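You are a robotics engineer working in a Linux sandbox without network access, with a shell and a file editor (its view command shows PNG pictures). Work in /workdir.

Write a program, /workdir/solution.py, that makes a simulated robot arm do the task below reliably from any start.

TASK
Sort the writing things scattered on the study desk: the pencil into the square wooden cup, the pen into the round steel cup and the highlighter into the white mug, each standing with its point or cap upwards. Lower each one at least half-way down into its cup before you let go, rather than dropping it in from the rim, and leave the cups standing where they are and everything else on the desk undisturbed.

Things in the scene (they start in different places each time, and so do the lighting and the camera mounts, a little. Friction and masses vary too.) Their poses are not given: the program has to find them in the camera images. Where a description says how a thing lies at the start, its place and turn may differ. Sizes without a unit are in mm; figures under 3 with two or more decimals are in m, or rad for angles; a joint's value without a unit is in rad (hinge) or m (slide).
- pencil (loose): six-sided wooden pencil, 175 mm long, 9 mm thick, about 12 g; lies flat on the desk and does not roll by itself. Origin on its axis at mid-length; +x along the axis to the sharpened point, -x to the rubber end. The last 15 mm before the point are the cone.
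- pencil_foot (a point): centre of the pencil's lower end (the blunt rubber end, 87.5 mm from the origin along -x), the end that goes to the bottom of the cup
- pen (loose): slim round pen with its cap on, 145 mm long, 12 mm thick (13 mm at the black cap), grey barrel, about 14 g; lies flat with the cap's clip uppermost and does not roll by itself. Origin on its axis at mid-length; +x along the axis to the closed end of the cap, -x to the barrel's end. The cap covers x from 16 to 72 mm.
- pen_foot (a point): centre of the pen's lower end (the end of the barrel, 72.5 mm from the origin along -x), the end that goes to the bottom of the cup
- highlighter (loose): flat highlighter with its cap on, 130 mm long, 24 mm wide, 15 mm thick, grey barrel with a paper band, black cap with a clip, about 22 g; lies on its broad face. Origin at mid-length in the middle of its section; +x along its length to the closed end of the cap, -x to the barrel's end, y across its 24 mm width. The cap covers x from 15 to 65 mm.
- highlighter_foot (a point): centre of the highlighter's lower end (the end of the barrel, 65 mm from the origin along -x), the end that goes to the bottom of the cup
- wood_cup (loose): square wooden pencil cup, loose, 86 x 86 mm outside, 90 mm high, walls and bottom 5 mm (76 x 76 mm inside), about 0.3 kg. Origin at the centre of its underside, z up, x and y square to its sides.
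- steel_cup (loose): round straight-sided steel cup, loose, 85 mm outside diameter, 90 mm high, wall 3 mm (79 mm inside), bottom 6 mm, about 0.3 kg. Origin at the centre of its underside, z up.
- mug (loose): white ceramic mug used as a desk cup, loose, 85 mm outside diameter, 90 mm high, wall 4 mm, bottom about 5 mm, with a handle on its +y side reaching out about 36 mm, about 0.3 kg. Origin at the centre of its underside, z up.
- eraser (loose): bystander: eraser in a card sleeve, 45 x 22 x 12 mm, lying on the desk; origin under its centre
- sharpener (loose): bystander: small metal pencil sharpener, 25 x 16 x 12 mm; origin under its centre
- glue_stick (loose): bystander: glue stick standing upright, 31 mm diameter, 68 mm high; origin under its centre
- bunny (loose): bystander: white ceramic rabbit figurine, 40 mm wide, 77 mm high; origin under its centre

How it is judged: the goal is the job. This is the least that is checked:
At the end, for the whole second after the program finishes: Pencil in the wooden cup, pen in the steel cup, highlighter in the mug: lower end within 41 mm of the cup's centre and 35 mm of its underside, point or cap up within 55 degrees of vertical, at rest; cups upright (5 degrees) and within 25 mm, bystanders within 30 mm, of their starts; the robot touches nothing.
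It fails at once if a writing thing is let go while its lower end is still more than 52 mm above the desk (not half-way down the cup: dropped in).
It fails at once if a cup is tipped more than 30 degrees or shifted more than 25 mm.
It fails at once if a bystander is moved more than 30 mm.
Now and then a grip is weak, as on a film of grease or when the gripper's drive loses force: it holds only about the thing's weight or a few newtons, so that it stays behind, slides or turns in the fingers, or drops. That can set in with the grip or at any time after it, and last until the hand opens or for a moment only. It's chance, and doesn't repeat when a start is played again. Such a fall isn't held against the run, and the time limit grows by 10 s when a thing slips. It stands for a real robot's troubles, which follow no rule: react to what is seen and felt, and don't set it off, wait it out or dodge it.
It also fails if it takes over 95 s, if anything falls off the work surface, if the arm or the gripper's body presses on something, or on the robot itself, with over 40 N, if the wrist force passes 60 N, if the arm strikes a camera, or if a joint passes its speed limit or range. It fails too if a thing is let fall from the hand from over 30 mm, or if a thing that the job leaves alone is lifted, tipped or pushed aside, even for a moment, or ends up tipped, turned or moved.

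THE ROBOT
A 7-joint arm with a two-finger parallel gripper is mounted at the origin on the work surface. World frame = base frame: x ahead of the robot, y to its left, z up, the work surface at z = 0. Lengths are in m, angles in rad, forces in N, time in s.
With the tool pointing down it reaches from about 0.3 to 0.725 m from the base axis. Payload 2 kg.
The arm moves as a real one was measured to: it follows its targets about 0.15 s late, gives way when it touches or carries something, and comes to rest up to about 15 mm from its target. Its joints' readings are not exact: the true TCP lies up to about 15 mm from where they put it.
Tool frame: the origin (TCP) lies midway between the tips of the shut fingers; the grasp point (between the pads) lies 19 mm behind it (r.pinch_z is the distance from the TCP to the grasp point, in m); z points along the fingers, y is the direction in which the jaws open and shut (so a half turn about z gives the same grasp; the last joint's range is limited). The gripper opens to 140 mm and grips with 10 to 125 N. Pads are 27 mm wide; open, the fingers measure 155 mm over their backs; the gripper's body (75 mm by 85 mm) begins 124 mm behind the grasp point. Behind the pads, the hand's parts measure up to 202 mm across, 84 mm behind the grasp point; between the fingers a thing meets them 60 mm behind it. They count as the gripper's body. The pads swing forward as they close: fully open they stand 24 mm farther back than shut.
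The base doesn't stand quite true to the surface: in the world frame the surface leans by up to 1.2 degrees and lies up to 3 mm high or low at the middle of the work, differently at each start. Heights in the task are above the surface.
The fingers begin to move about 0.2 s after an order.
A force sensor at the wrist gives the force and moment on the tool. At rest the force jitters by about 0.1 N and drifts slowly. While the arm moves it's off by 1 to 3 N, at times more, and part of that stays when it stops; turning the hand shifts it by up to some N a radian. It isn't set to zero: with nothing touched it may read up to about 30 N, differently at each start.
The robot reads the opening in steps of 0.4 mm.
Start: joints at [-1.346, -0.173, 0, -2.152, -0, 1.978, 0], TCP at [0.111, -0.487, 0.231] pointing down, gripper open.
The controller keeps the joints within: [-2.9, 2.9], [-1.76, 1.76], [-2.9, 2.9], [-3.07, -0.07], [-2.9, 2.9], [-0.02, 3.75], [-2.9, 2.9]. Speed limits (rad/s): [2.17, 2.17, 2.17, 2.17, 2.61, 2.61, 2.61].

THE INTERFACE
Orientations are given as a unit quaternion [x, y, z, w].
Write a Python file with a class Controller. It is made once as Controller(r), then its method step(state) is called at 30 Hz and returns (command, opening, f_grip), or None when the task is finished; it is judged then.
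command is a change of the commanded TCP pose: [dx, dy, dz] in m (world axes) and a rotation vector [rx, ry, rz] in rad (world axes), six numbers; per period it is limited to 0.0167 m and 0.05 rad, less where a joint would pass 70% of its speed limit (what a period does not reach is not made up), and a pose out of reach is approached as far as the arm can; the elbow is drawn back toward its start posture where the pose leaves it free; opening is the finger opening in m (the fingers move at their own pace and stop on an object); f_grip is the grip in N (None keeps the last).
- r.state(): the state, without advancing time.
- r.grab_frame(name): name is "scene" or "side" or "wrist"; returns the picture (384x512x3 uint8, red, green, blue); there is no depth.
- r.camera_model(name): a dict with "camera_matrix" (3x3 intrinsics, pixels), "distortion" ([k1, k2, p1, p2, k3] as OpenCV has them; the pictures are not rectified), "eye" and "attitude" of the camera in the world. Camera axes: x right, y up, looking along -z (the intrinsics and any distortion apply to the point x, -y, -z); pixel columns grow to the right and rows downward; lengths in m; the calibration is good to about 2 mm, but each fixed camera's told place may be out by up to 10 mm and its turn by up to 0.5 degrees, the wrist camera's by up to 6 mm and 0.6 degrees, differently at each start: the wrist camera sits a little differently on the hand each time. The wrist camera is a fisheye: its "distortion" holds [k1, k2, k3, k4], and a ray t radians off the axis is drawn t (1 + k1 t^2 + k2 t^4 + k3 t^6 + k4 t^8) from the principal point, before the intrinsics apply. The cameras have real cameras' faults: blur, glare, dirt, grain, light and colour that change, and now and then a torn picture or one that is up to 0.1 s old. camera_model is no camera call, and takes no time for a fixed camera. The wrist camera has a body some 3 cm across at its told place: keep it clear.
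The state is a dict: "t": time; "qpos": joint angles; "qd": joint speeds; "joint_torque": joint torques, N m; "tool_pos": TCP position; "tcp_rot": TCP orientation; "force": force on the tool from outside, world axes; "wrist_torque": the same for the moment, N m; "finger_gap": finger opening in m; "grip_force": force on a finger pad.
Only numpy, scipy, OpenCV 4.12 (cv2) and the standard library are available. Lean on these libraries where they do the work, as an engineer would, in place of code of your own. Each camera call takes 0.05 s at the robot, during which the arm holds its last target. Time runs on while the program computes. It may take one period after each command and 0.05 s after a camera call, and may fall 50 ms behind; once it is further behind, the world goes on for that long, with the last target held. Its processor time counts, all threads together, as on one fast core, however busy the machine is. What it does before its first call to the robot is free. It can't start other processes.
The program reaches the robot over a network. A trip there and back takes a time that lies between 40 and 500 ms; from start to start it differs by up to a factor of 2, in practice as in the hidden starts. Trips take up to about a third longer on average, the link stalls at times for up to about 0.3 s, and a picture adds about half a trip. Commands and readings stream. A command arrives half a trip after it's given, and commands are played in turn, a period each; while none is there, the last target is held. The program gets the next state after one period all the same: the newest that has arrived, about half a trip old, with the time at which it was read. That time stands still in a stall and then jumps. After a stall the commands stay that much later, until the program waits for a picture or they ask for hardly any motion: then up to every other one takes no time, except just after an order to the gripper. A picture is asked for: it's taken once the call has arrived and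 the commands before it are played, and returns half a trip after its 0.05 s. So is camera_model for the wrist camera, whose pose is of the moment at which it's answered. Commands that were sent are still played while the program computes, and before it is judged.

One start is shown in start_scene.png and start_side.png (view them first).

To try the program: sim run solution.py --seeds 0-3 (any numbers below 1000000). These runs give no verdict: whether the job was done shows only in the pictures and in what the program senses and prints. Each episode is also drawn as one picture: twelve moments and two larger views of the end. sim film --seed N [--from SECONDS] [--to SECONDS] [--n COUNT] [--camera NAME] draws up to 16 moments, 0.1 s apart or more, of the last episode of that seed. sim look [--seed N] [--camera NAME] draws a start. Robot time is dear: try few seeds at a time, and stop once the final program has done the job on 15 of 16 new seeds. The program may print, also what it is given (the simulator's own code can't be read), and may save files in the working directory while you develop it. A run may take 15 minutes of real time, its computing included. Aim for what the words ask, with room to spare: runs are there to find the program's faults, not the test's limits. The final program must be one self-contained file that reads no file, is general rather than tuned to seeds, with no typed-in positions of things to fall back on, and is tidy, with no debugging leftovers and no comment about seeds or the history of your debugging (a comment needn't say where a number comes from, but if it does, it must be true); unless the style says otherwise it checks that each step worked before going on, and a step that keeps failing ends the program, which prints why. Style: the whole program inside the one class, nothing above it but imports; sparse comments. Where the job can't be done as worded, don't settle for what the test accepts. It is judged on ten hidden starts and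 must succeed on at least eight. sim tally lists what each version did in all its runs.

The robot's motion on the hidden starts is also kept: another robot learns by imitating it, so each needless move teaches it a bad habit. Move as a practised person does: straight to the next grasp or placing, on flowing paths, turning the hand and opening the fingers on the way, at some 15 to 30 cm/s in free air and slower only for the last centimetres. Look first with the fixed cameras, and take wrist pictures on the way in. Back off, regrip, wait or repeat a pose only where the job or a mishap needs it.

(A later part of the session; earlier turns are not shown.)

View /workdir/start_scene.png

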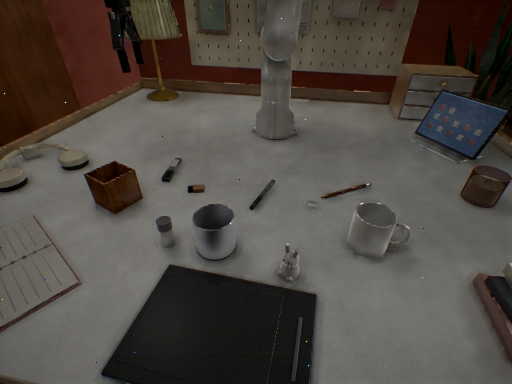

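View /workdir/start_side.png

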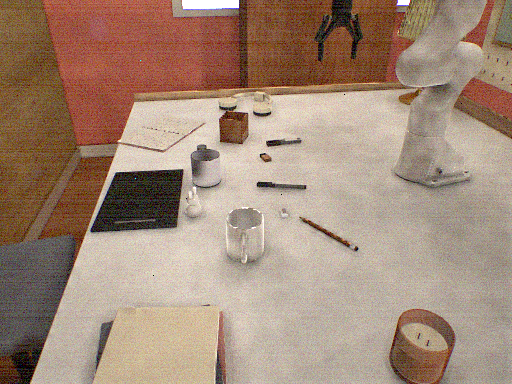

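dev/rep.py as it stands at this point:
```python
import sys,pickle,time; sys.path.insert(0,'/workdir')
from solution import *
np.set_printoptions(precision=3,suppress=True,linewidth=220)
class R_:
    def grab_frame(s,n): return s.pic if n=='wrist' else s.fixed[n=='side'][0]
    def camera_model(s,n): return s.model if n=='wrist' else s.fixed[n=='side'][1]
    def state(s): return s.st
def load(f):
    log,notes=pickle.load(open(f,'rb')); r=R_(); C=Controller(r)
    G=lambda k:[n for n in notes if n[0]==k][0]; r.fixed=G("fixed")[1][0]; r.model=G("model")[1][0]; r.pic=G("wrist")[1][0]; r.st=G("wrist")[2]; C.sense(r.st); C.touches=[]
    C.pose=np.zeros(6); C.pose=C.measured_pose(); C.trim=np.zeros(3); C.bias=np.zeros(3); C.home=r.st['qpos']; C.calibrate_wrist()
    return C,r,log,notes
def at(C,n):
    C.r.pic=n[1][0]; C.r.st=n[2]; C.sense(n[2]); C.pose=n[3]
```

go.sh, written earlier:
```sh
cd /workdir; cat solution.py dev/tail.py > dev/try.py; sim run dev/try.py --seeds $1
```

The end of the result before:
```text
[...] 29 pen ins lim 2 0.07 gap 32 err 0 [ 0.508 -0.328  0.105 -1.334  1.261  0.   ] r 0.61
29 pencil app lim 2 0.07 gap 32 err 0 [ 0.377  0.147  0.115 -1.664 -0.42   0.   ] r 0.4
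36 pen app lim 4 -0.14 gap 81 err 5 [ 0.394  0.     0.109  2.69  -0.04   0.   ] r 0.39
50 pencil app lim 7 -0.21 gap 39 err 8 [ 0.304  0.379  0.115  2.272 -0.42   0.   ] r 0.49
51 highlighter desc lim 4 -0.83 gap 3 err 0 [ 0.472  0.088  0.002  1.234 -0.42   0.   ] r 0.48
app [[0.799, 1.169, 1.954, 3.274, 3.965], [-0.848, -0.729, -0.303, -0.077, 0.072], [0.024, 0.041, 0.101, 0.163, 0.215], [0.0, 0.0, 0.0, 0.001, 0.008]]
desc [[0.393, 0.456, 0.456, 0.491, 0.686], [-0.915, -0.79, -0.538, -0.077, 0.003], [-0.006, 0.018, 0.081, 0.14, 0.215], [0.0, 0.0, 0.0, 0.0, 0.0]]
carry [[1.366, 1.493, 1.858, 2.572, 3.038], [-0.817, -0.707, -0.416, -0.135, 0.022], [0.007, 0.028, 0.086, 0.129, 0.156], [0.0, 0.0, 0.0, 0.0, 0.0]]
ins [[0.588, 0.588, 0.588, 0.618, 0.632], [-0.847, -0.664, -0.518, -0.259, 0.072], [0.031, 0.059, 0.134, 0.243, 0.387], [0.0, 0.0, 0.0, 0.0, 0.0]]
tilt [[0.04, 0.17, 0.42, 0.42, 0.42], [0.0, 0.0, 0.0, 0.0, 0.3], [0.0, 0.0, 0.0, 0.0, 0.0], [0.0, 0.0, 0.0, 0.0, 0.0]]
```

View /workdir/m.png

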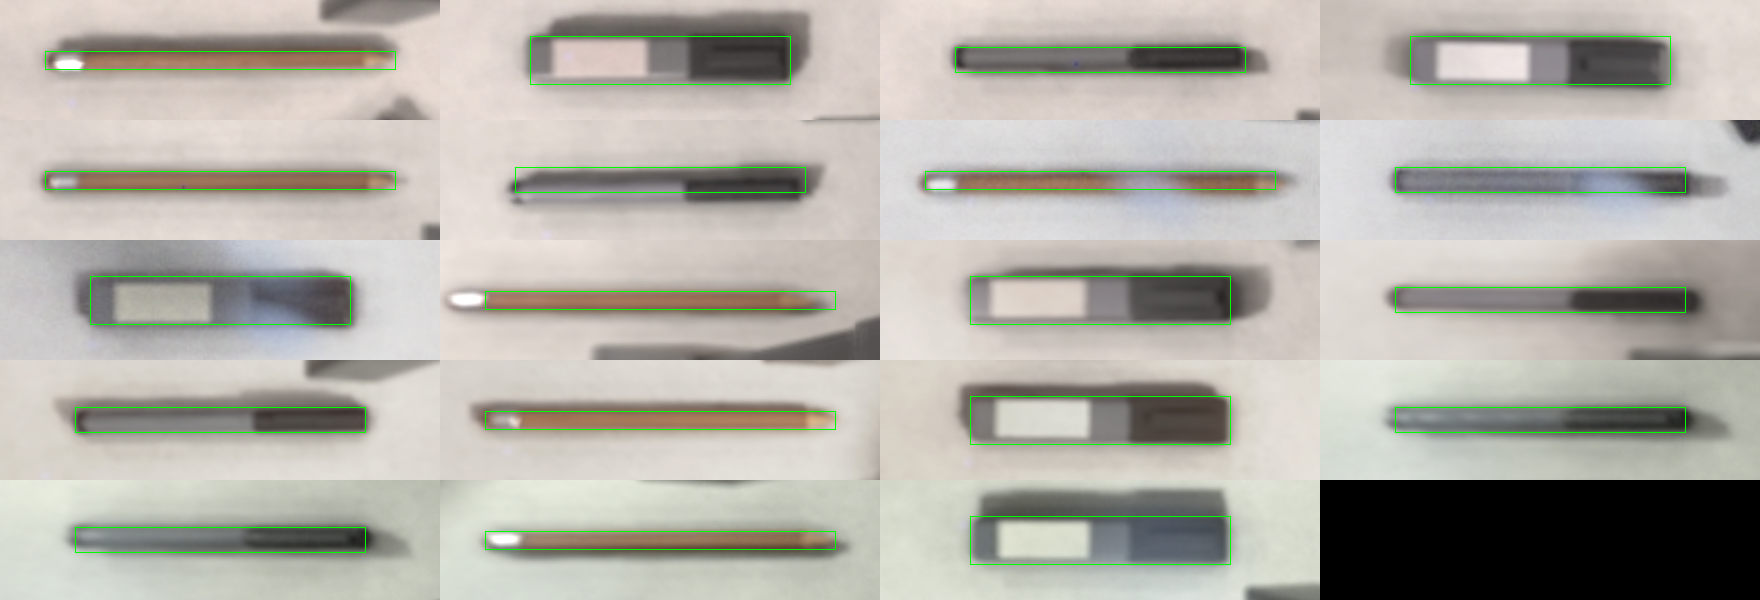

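```bash
cd /workdir/dev; python3 - <<'E'
from rep import *
P=pickle.load(open('data/s0.pkl','rb'))[1]; m=P[0][2]; K=m['camera_matrix']; R=Rotation.from_quat(m['attitude']).as_matrix()
for u,v in ((220,90),(350,100),(155,84)):
    d=R@(np.linalg.solve(K,[u,v,1])*[1,-1,-1]); print(m['eye']-d*m['eye'][2]/d[2])
E
cd ..; bash dev/go.sh 20-25 > o.txt; grep -v -e ' cup ' -e ' carry' -e approach -e closed o.txt | cut -c1-170
```

```text
[-0.417 -0.406  0.   ]
[-0.444  0.28   0.   ]
[-0.419 -0.791  0.   ]
seed 20: ran (47.38 s, 1.57 s of it while the program computed)
  peaks (forces smoothed over 0.04 s; joint_speed as a share of its limit): {'wrist_N': 17.07, 'joint_speed': 0.6}
  printed:
    4.4 sight ['pen', ([-0.728, 13.543, 0.  ]), -0.009, 0.896, 0.783, [0.966, 0.888], 1.017]
    4.4 grasp [[0.115, 0.3, -3.639], [0.013, 0.023], 2.393]
    7.2 touch [True, ([ -1.657,  1.451,  0.556, -1.448, 29.182, -11.643])]
    11.6 held ['pen', ([-0.05, 0. , 0. ]), 3.597]
    13.6 bottom [True, ([ 5.092, -2.751, 6.482]), ([ 1.622, 0.352, -2.496]), 0.008]
    17.2 sight ['pencil', ([-4.068, 4.949, 0.  ]), 0.018, 0.889, 0.84, [0.935, 0.473], 0.861]
    17.2 grasp [[0.136, 0.42, 0.218], [0.022, 0.022], 1.123]
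    19.5 touch [True, ([ 1.086, -0.473, -1.922, -1.34 , -9.343, 9.786])]
    the pencil slipped from the fingers
    22.1 sight ['pencil', ([17.075, 6.142, 0.  ]), 0.026, 0.812, 0.76, [0.904, 0.509], 3.39]
    22.1 grasp [[0.125, 0.42, 0.244], [0.022, 0.022], 0.867]
    24.4 touch [True, ([ 1.43 , -0.038, -0.385, -13.784, -9.664,  9.793])]
    28.4 held ['pencil', ([0.  , 0.003, 0.  ]), 3.268]
    31.0 bottom [False, ([ 0.723, -1.749, 0.918]), ([ 0.047, 1.252, -0.595]), 0.006]
    33.9 sight ['highlighter', ([-11.6 , -2.444,  0.  ]), -0.051, 0.85, 0.535, [0.797, 0.326], 2.23]
    33.9 grasp [[0.107, 0.42, -1.203], [0.029, 0.029], 0.474]
    36.0 touch [True, ([ 4.408,  1.721, -3.041, -10.211,  9.41 , -27.347])]
    39.5 held ['highlighter', ([0.05 , 0.005, 0.006]), 4.636]
    41.5 bottom [True, ([ 9.084, -0.816, 12.278]), ([ 1.579, 0.402, -2.45 ]), 0.022]
    done at 43.0
    key 1179024
seed 21: ran (45.27 s, 1.12 s of it while the program computed)
  peaks (forces smoothed over 0.04 s; joint_speed as a share of its limit): {'wrist_N': 11.6, 'joint_speed': 0.62}
  printed:
    3.2 sight ['pencil', ([11.814, 3.243, 0.  ]), 0.009, 0.863, 0.871, [0.791, 0.47], 0.461]
    3.2 grasp [[0.125, 0.42, -1.902], [0.022, 0.022], 0.473]
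    5.0 touch [True, ([ 1.791, -1.313,  4.318, -10.279,  1.66 , -26.653])]
    8.7 held ['pencil', ([ 0.  , -0.003, 0.003]), 3.209]
    11.3 bottom [True, ([ 0.53 , -1.166, -0.71 ]), ([ 1.084, 0.075, -2.026]), 0.006]
    14.8 sight ['pen', ([9.233, 2.202, 0.  ]), 0.018, 0.9, 0.778, [0.823, 0.729], 1.035]
    14.8 grasp [[0.115, 0.42, -1.754], [0.023, 0.023], 0.462]
    16.7 touch [True, ([ 3.177,  1.296, -0.619, -9.969,  5.096, -26.028])]
    the pen slipped from the fingers
    19.4 sight ['pen', ([ 8.094, -1.502, 0.  ]), 0.018, 0.898, 0.774, [0.843, 0.747], 2.876]
    19.4 grasp [[0.115, 0.42, -1.737], [0.023, 0.023], 0.459]
    21.4 touch [True, ([ 2.421,  1.535,  0.058, -10.678,  5.662, -26.907])]
    24.7 held ['pen', ([0.1 , 0.  , 0.003]), 3.379]
    26.8 bottom [True, ([ 5.352, -2.491, 5.811]), ([ 1.479, 0.379, -2.443]), 0.008]
    31.1 sight ['highlighter', ([8.554, 2.481, 0.  ]), -0.001, 0.888, 0.545, [0.909, 0.456], 1.324]
    31.1 grasp [[0.107, 0.42, 0.802], [0.029, 0.019], 0.453]
    33.8 touch [True, ([ 1.199,  0.512, -0.802, -17.044, -12.942,  2.855])]
    37.0 held ['highlighter', ([ 0.05 , -0.003, 0.006]), 4.13]
    39.0 bottom [True, ([6.763, 4.839, 5.958]), ([ 1.204, -1.044, -0.696]), 0.022]
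    done at 40.5
    key 1106848
seed 22: ran (42.52 s, 1.48 s of it while the program computed)
  peaks (forces smoothed over 0.04 s; joint_speed as a share of its limit): {'wrist_N': 15.84, 'joint_speed': 0.7}
  printed:
    4.1 sight ['pencil', ([8.218, 2.131, 0.  ]), 0.035, 0.879, 0.822, [0.864, 0.433], 0.639]
    4.1 grasp [[0.125, 0.04, 0.89], [0.022, 0.011], 2.112]
    6.3 touch [True, ([ 1.627,  0.376, -0.891, -13.955,  8.794, 25.135])]
    9.9 held ['pencil', ([0.05, 0. , 0. ]), 3.519]
    12.0 bottom [True, ([ 2.677, -4.622, 8.119]), ([-2.125, 0.413, 3.181]), 0.006]
    15.4 sight ['pen', ([3.968, 1.028, 0.  ]), -0.026, 0.945, 0.823, [0.922, 0.833], 0.974]
    15.4 grasp [[0.115, 0.42, 1.798], [0.023, 0.023], 0.458]
    17.4 touch [True, ([ 2.552, -0.528, -3.384, 16.712, 3.874, 31.881])]
    20.4 held ['pen', ([ 0.05 , 0.008, -0.003]), 3.029]
    22.8 bottom [True, ([5.101, 3.809, 2.76 ]), ([-1.298, 0.141, 2.478]), 0.008]
    28.3 sight ['highlighter', ([ 3.389, 11.016, 0.  ]), 0.069, 0.873, 0.661, [0.935, 0.473], 0.989]
    28.3 grasp [[0.107, 0.17, -2.205], [0.019, 0.029], 2.098]
    31.1 touch [True, ([ -3.969, -2.77 ,  0.242, 14.535, 25.607, -13.284])]
    34.6 held ['highlighter', ([ 0.  , 0.  , -0.003]), 4.86]
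    36.6 bottom [True, ([ 3.857, -0.246, 6.429]), ([ 2.764, 0.206, -3.598]), 0.022]
    done at 37.9
    key 1485763
seed 23: ran (43.77 s, 1.69 s of it while the program computed)
  peaks (forces smoothed over 0.04 s; joint_speed as a share of its limit): {'wrist_N': 15.27, 'joint_speed': 0.61}
  printed:
    4.1 sight ['highlighter', ([-1.294, 9.639, 0.  ]), 0.035, 0.84, 0.51, [0.727, 0.28], 2.551]
    4.1 grasp [[0.107, 0.42, -0.689], [0.029, 0.019], 0.523]
    6.9 touch [True, ([ 0.151, -0.664,  2.998, -14.601, -10.901, -15.359])]
    11.6 held ['highlighter', ([0.05 , 0.  , 0.003]), 3.522]
    14.1 bottom [True, ([ 5.536, -0.387, 6.75 ]), ([ 2.392, 1.305, -2.318]), 0.022]
    17.6 sight ['pencil', ([ 4.806, -1.326, 0.  ]), -0.009, 0.853, 0.847, [0.823, 0.511], 0.791]
    17.6 grasp [[0.125, 0.42, -2.051], [0.022, 0.022], 0.481]
    19.9 touch [True, ([ 5.275,  1.206,  0.317, -9.392,  4.423, -26.52 ])]
    23.5 held ['pencil', ([0.  , 0.007, 0.003]), 3.796]
    25.8 bottom [True, ([-1.343, -1.135, 4.938]), ([ 0.224, 0.289, -1.414]), 0.006]
    29.5 sight ['pen', ([-4.539, -0.111, 0.  ]), 0.061, 0.829, 0.603, [0.709, 0.599], 1.434]
    29.5 grasp [[0.115, 0.42, -1.265], [0.023, 0.023], 0.461]
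    31.6 touch [True, ([ 2.926,  4.132, -1.777, -11.278,  2.694, -30.112])]
    35.1 held ['pen', ([0.  , 0.003, 0.  ]), 3.17]
    37.1 bottom [True, ([ 8.334, -1.323, 8.436]), ([ 1.388, 0.287, -2.328]), 0.008]
    done at 38.9
    key 1371332
seed 24: ran (41.26 s, 1.1 s of it while the program computed)
  peaks (forces smoothed over 0.04 s; joint_speed as a share of its limit): {'wrist_N': 8.31, 'joint_speed': 0.59}
  printed:
    3.0 sight ['highlighter', ([-6.827, -1.129, 0.  ]), -0.011, 0.801, 0.355, [0.696, 0.272], 2.512]
    3.0 grasp [[0.107, 0.42, -1.975], [0.02, 0.029], 0.45]
    5.7 touch [True, ([ 0.034,  0.027, -7.914, -11.726, -3.391, -28.276])]
    8.9 held ['highlighter', ([0.05 , 0.003, 0.  ]), 0.719]
    9.4 held2 [([0. , 0.01, 0. ]), 0.743]
    9.4 held2 [([-1.45 , 0.01 , 0.006]), 0.556]
    9.4 held3 [([0.  , 0.003, 0.  ]), 2.52]
    11.6 bottom [True, ([ 3.491, -2.079, 4.416]), ([ 1.412, 0.271, -2.479]), 0.022]
    14.5 sight ['pencil', ([-5.932, 4.169, 0.  ]), 0.009, 0.86, 0.849, [0.761, 0.502], 0.623]
    14.5 grasp [[0.125, 0.42, -1.414], [0.022, 0.022], 0.477]
    16.4 touch [True, ([ 1.559, -0.46 ,  0.506, -12.649,  6.798, -32.49 ])]
    19.9 held ['pencil', ([ 0.  , -0.003, 0.003]), 2.877]
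    22.2 bottom [True, ([ 4.836, -1.328, 6.416]), ([ 1.257, 0.563, -1.952]), 0.006]
    26.8 sight ['pen', ([-1.551, 2.595, 0.  ]), 0.0, 0.728, 0.588, [0.674, 0.547], 1.422]
    26.8 grasp [[0.115, 0.42, 2.234], [0.023, 0.023], 0.447]
    28.7 touch [True, ([ 0.762, 1.124, 2.202, 17.613, 3.307, 35.278])]
    32.7 held ['pen', ([0., 0., 0.]), 2.517]
    34.7 bottom [True, ([6.687, 0.215, 8.257]), ([-1.205, 0.253, 2.253]), 0.008]
    done at 36.0
    key 1209020
seed 25: ran (43.28 s, 1.2 s of it while the program computed)
  peaks (forces smoothed over 0.04 s; joint_speed as a share of its limit): {'wrist_N': 19.48, 'joint_speed': 0.6}
  printed:
    3.4 sight ['pencil', ([7.866, 3.058, 0.  ]), 0.131, 0.759, 0.731, [0.84, 0.428], 0.251]
    3.4 grasp [[0.125, 0.42, -0.951], [0.022, 0.011], 0.462]
    6.1 touch [True, ([ -2.34 , -0.264,  2.629, -11.196, -14.982, -12.99 ])]
    10.0 held ['pencil', ([ 0.  , -0.003, 0.003]), 3.104]
    12.5 bottom [True, ([-0.255, -0.41 , 1.044]), ([-0.989, 0.433, 2.05 ]), 0.006]
    15.7 sight ['highlighter', ([ 7.45 , -0.443, 0.  ]), -0.099, 0.843, 0.726, [0.89, 0.436], 2.874]
    15.7 grasp [[0.107, 0.17, 2.336], [0.019, 0.029], 1.807]
    18.5 touch [True, ([-4.429, -0.605, -1.127, 14.96 , 13.815, 24.958])]
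    22.3 held ['highlighter', ([ 0.  , 0.003, -0.006]), 3.006]
    24.4 bottom [True, ([7.584, 1.389, 5.258]), ([-1.348, -1.155, 1.54 ]), 0.022]
    28.1 sight ['pen', ([-7.358, 1.496, 0.  ]), -0.009, 0.894, 0.799, [0.902, 0.835], 1.994]
    28.1 grasp [[0.122, 0.42, 1.361], [0.023, 0.023], 0.743]
    30.5 touch [True, ([ 1.211,  2.425, -1.118, -11.797, -17.299, -10.105])]
    33.8 held ['pen', ([ 0.05 , -0.003, 0.  ]), 2.309]
    35.9 bottom [True, ([6.805, 2.066, 4.182]), ([-0.981, -0.699, 0.529]), 0.008]
    done at 37.8
    key 1410988
seed 20 drawn, picture: /workdir/pics/film_37_20.png
seed 21 drawn, picture: /workdir/pics/film_37_21.png
seed 22 drawn, picture: /workdir/pics/film_37_22.png
seed 23 drawn, picture: /workdir/pics/film_37_23.png
seed 24 drawn, picture: /workdir/pics/film_37_24.png
seed 25 drawn, picture: /workdir/pics/film_37_25.png
6 run
```

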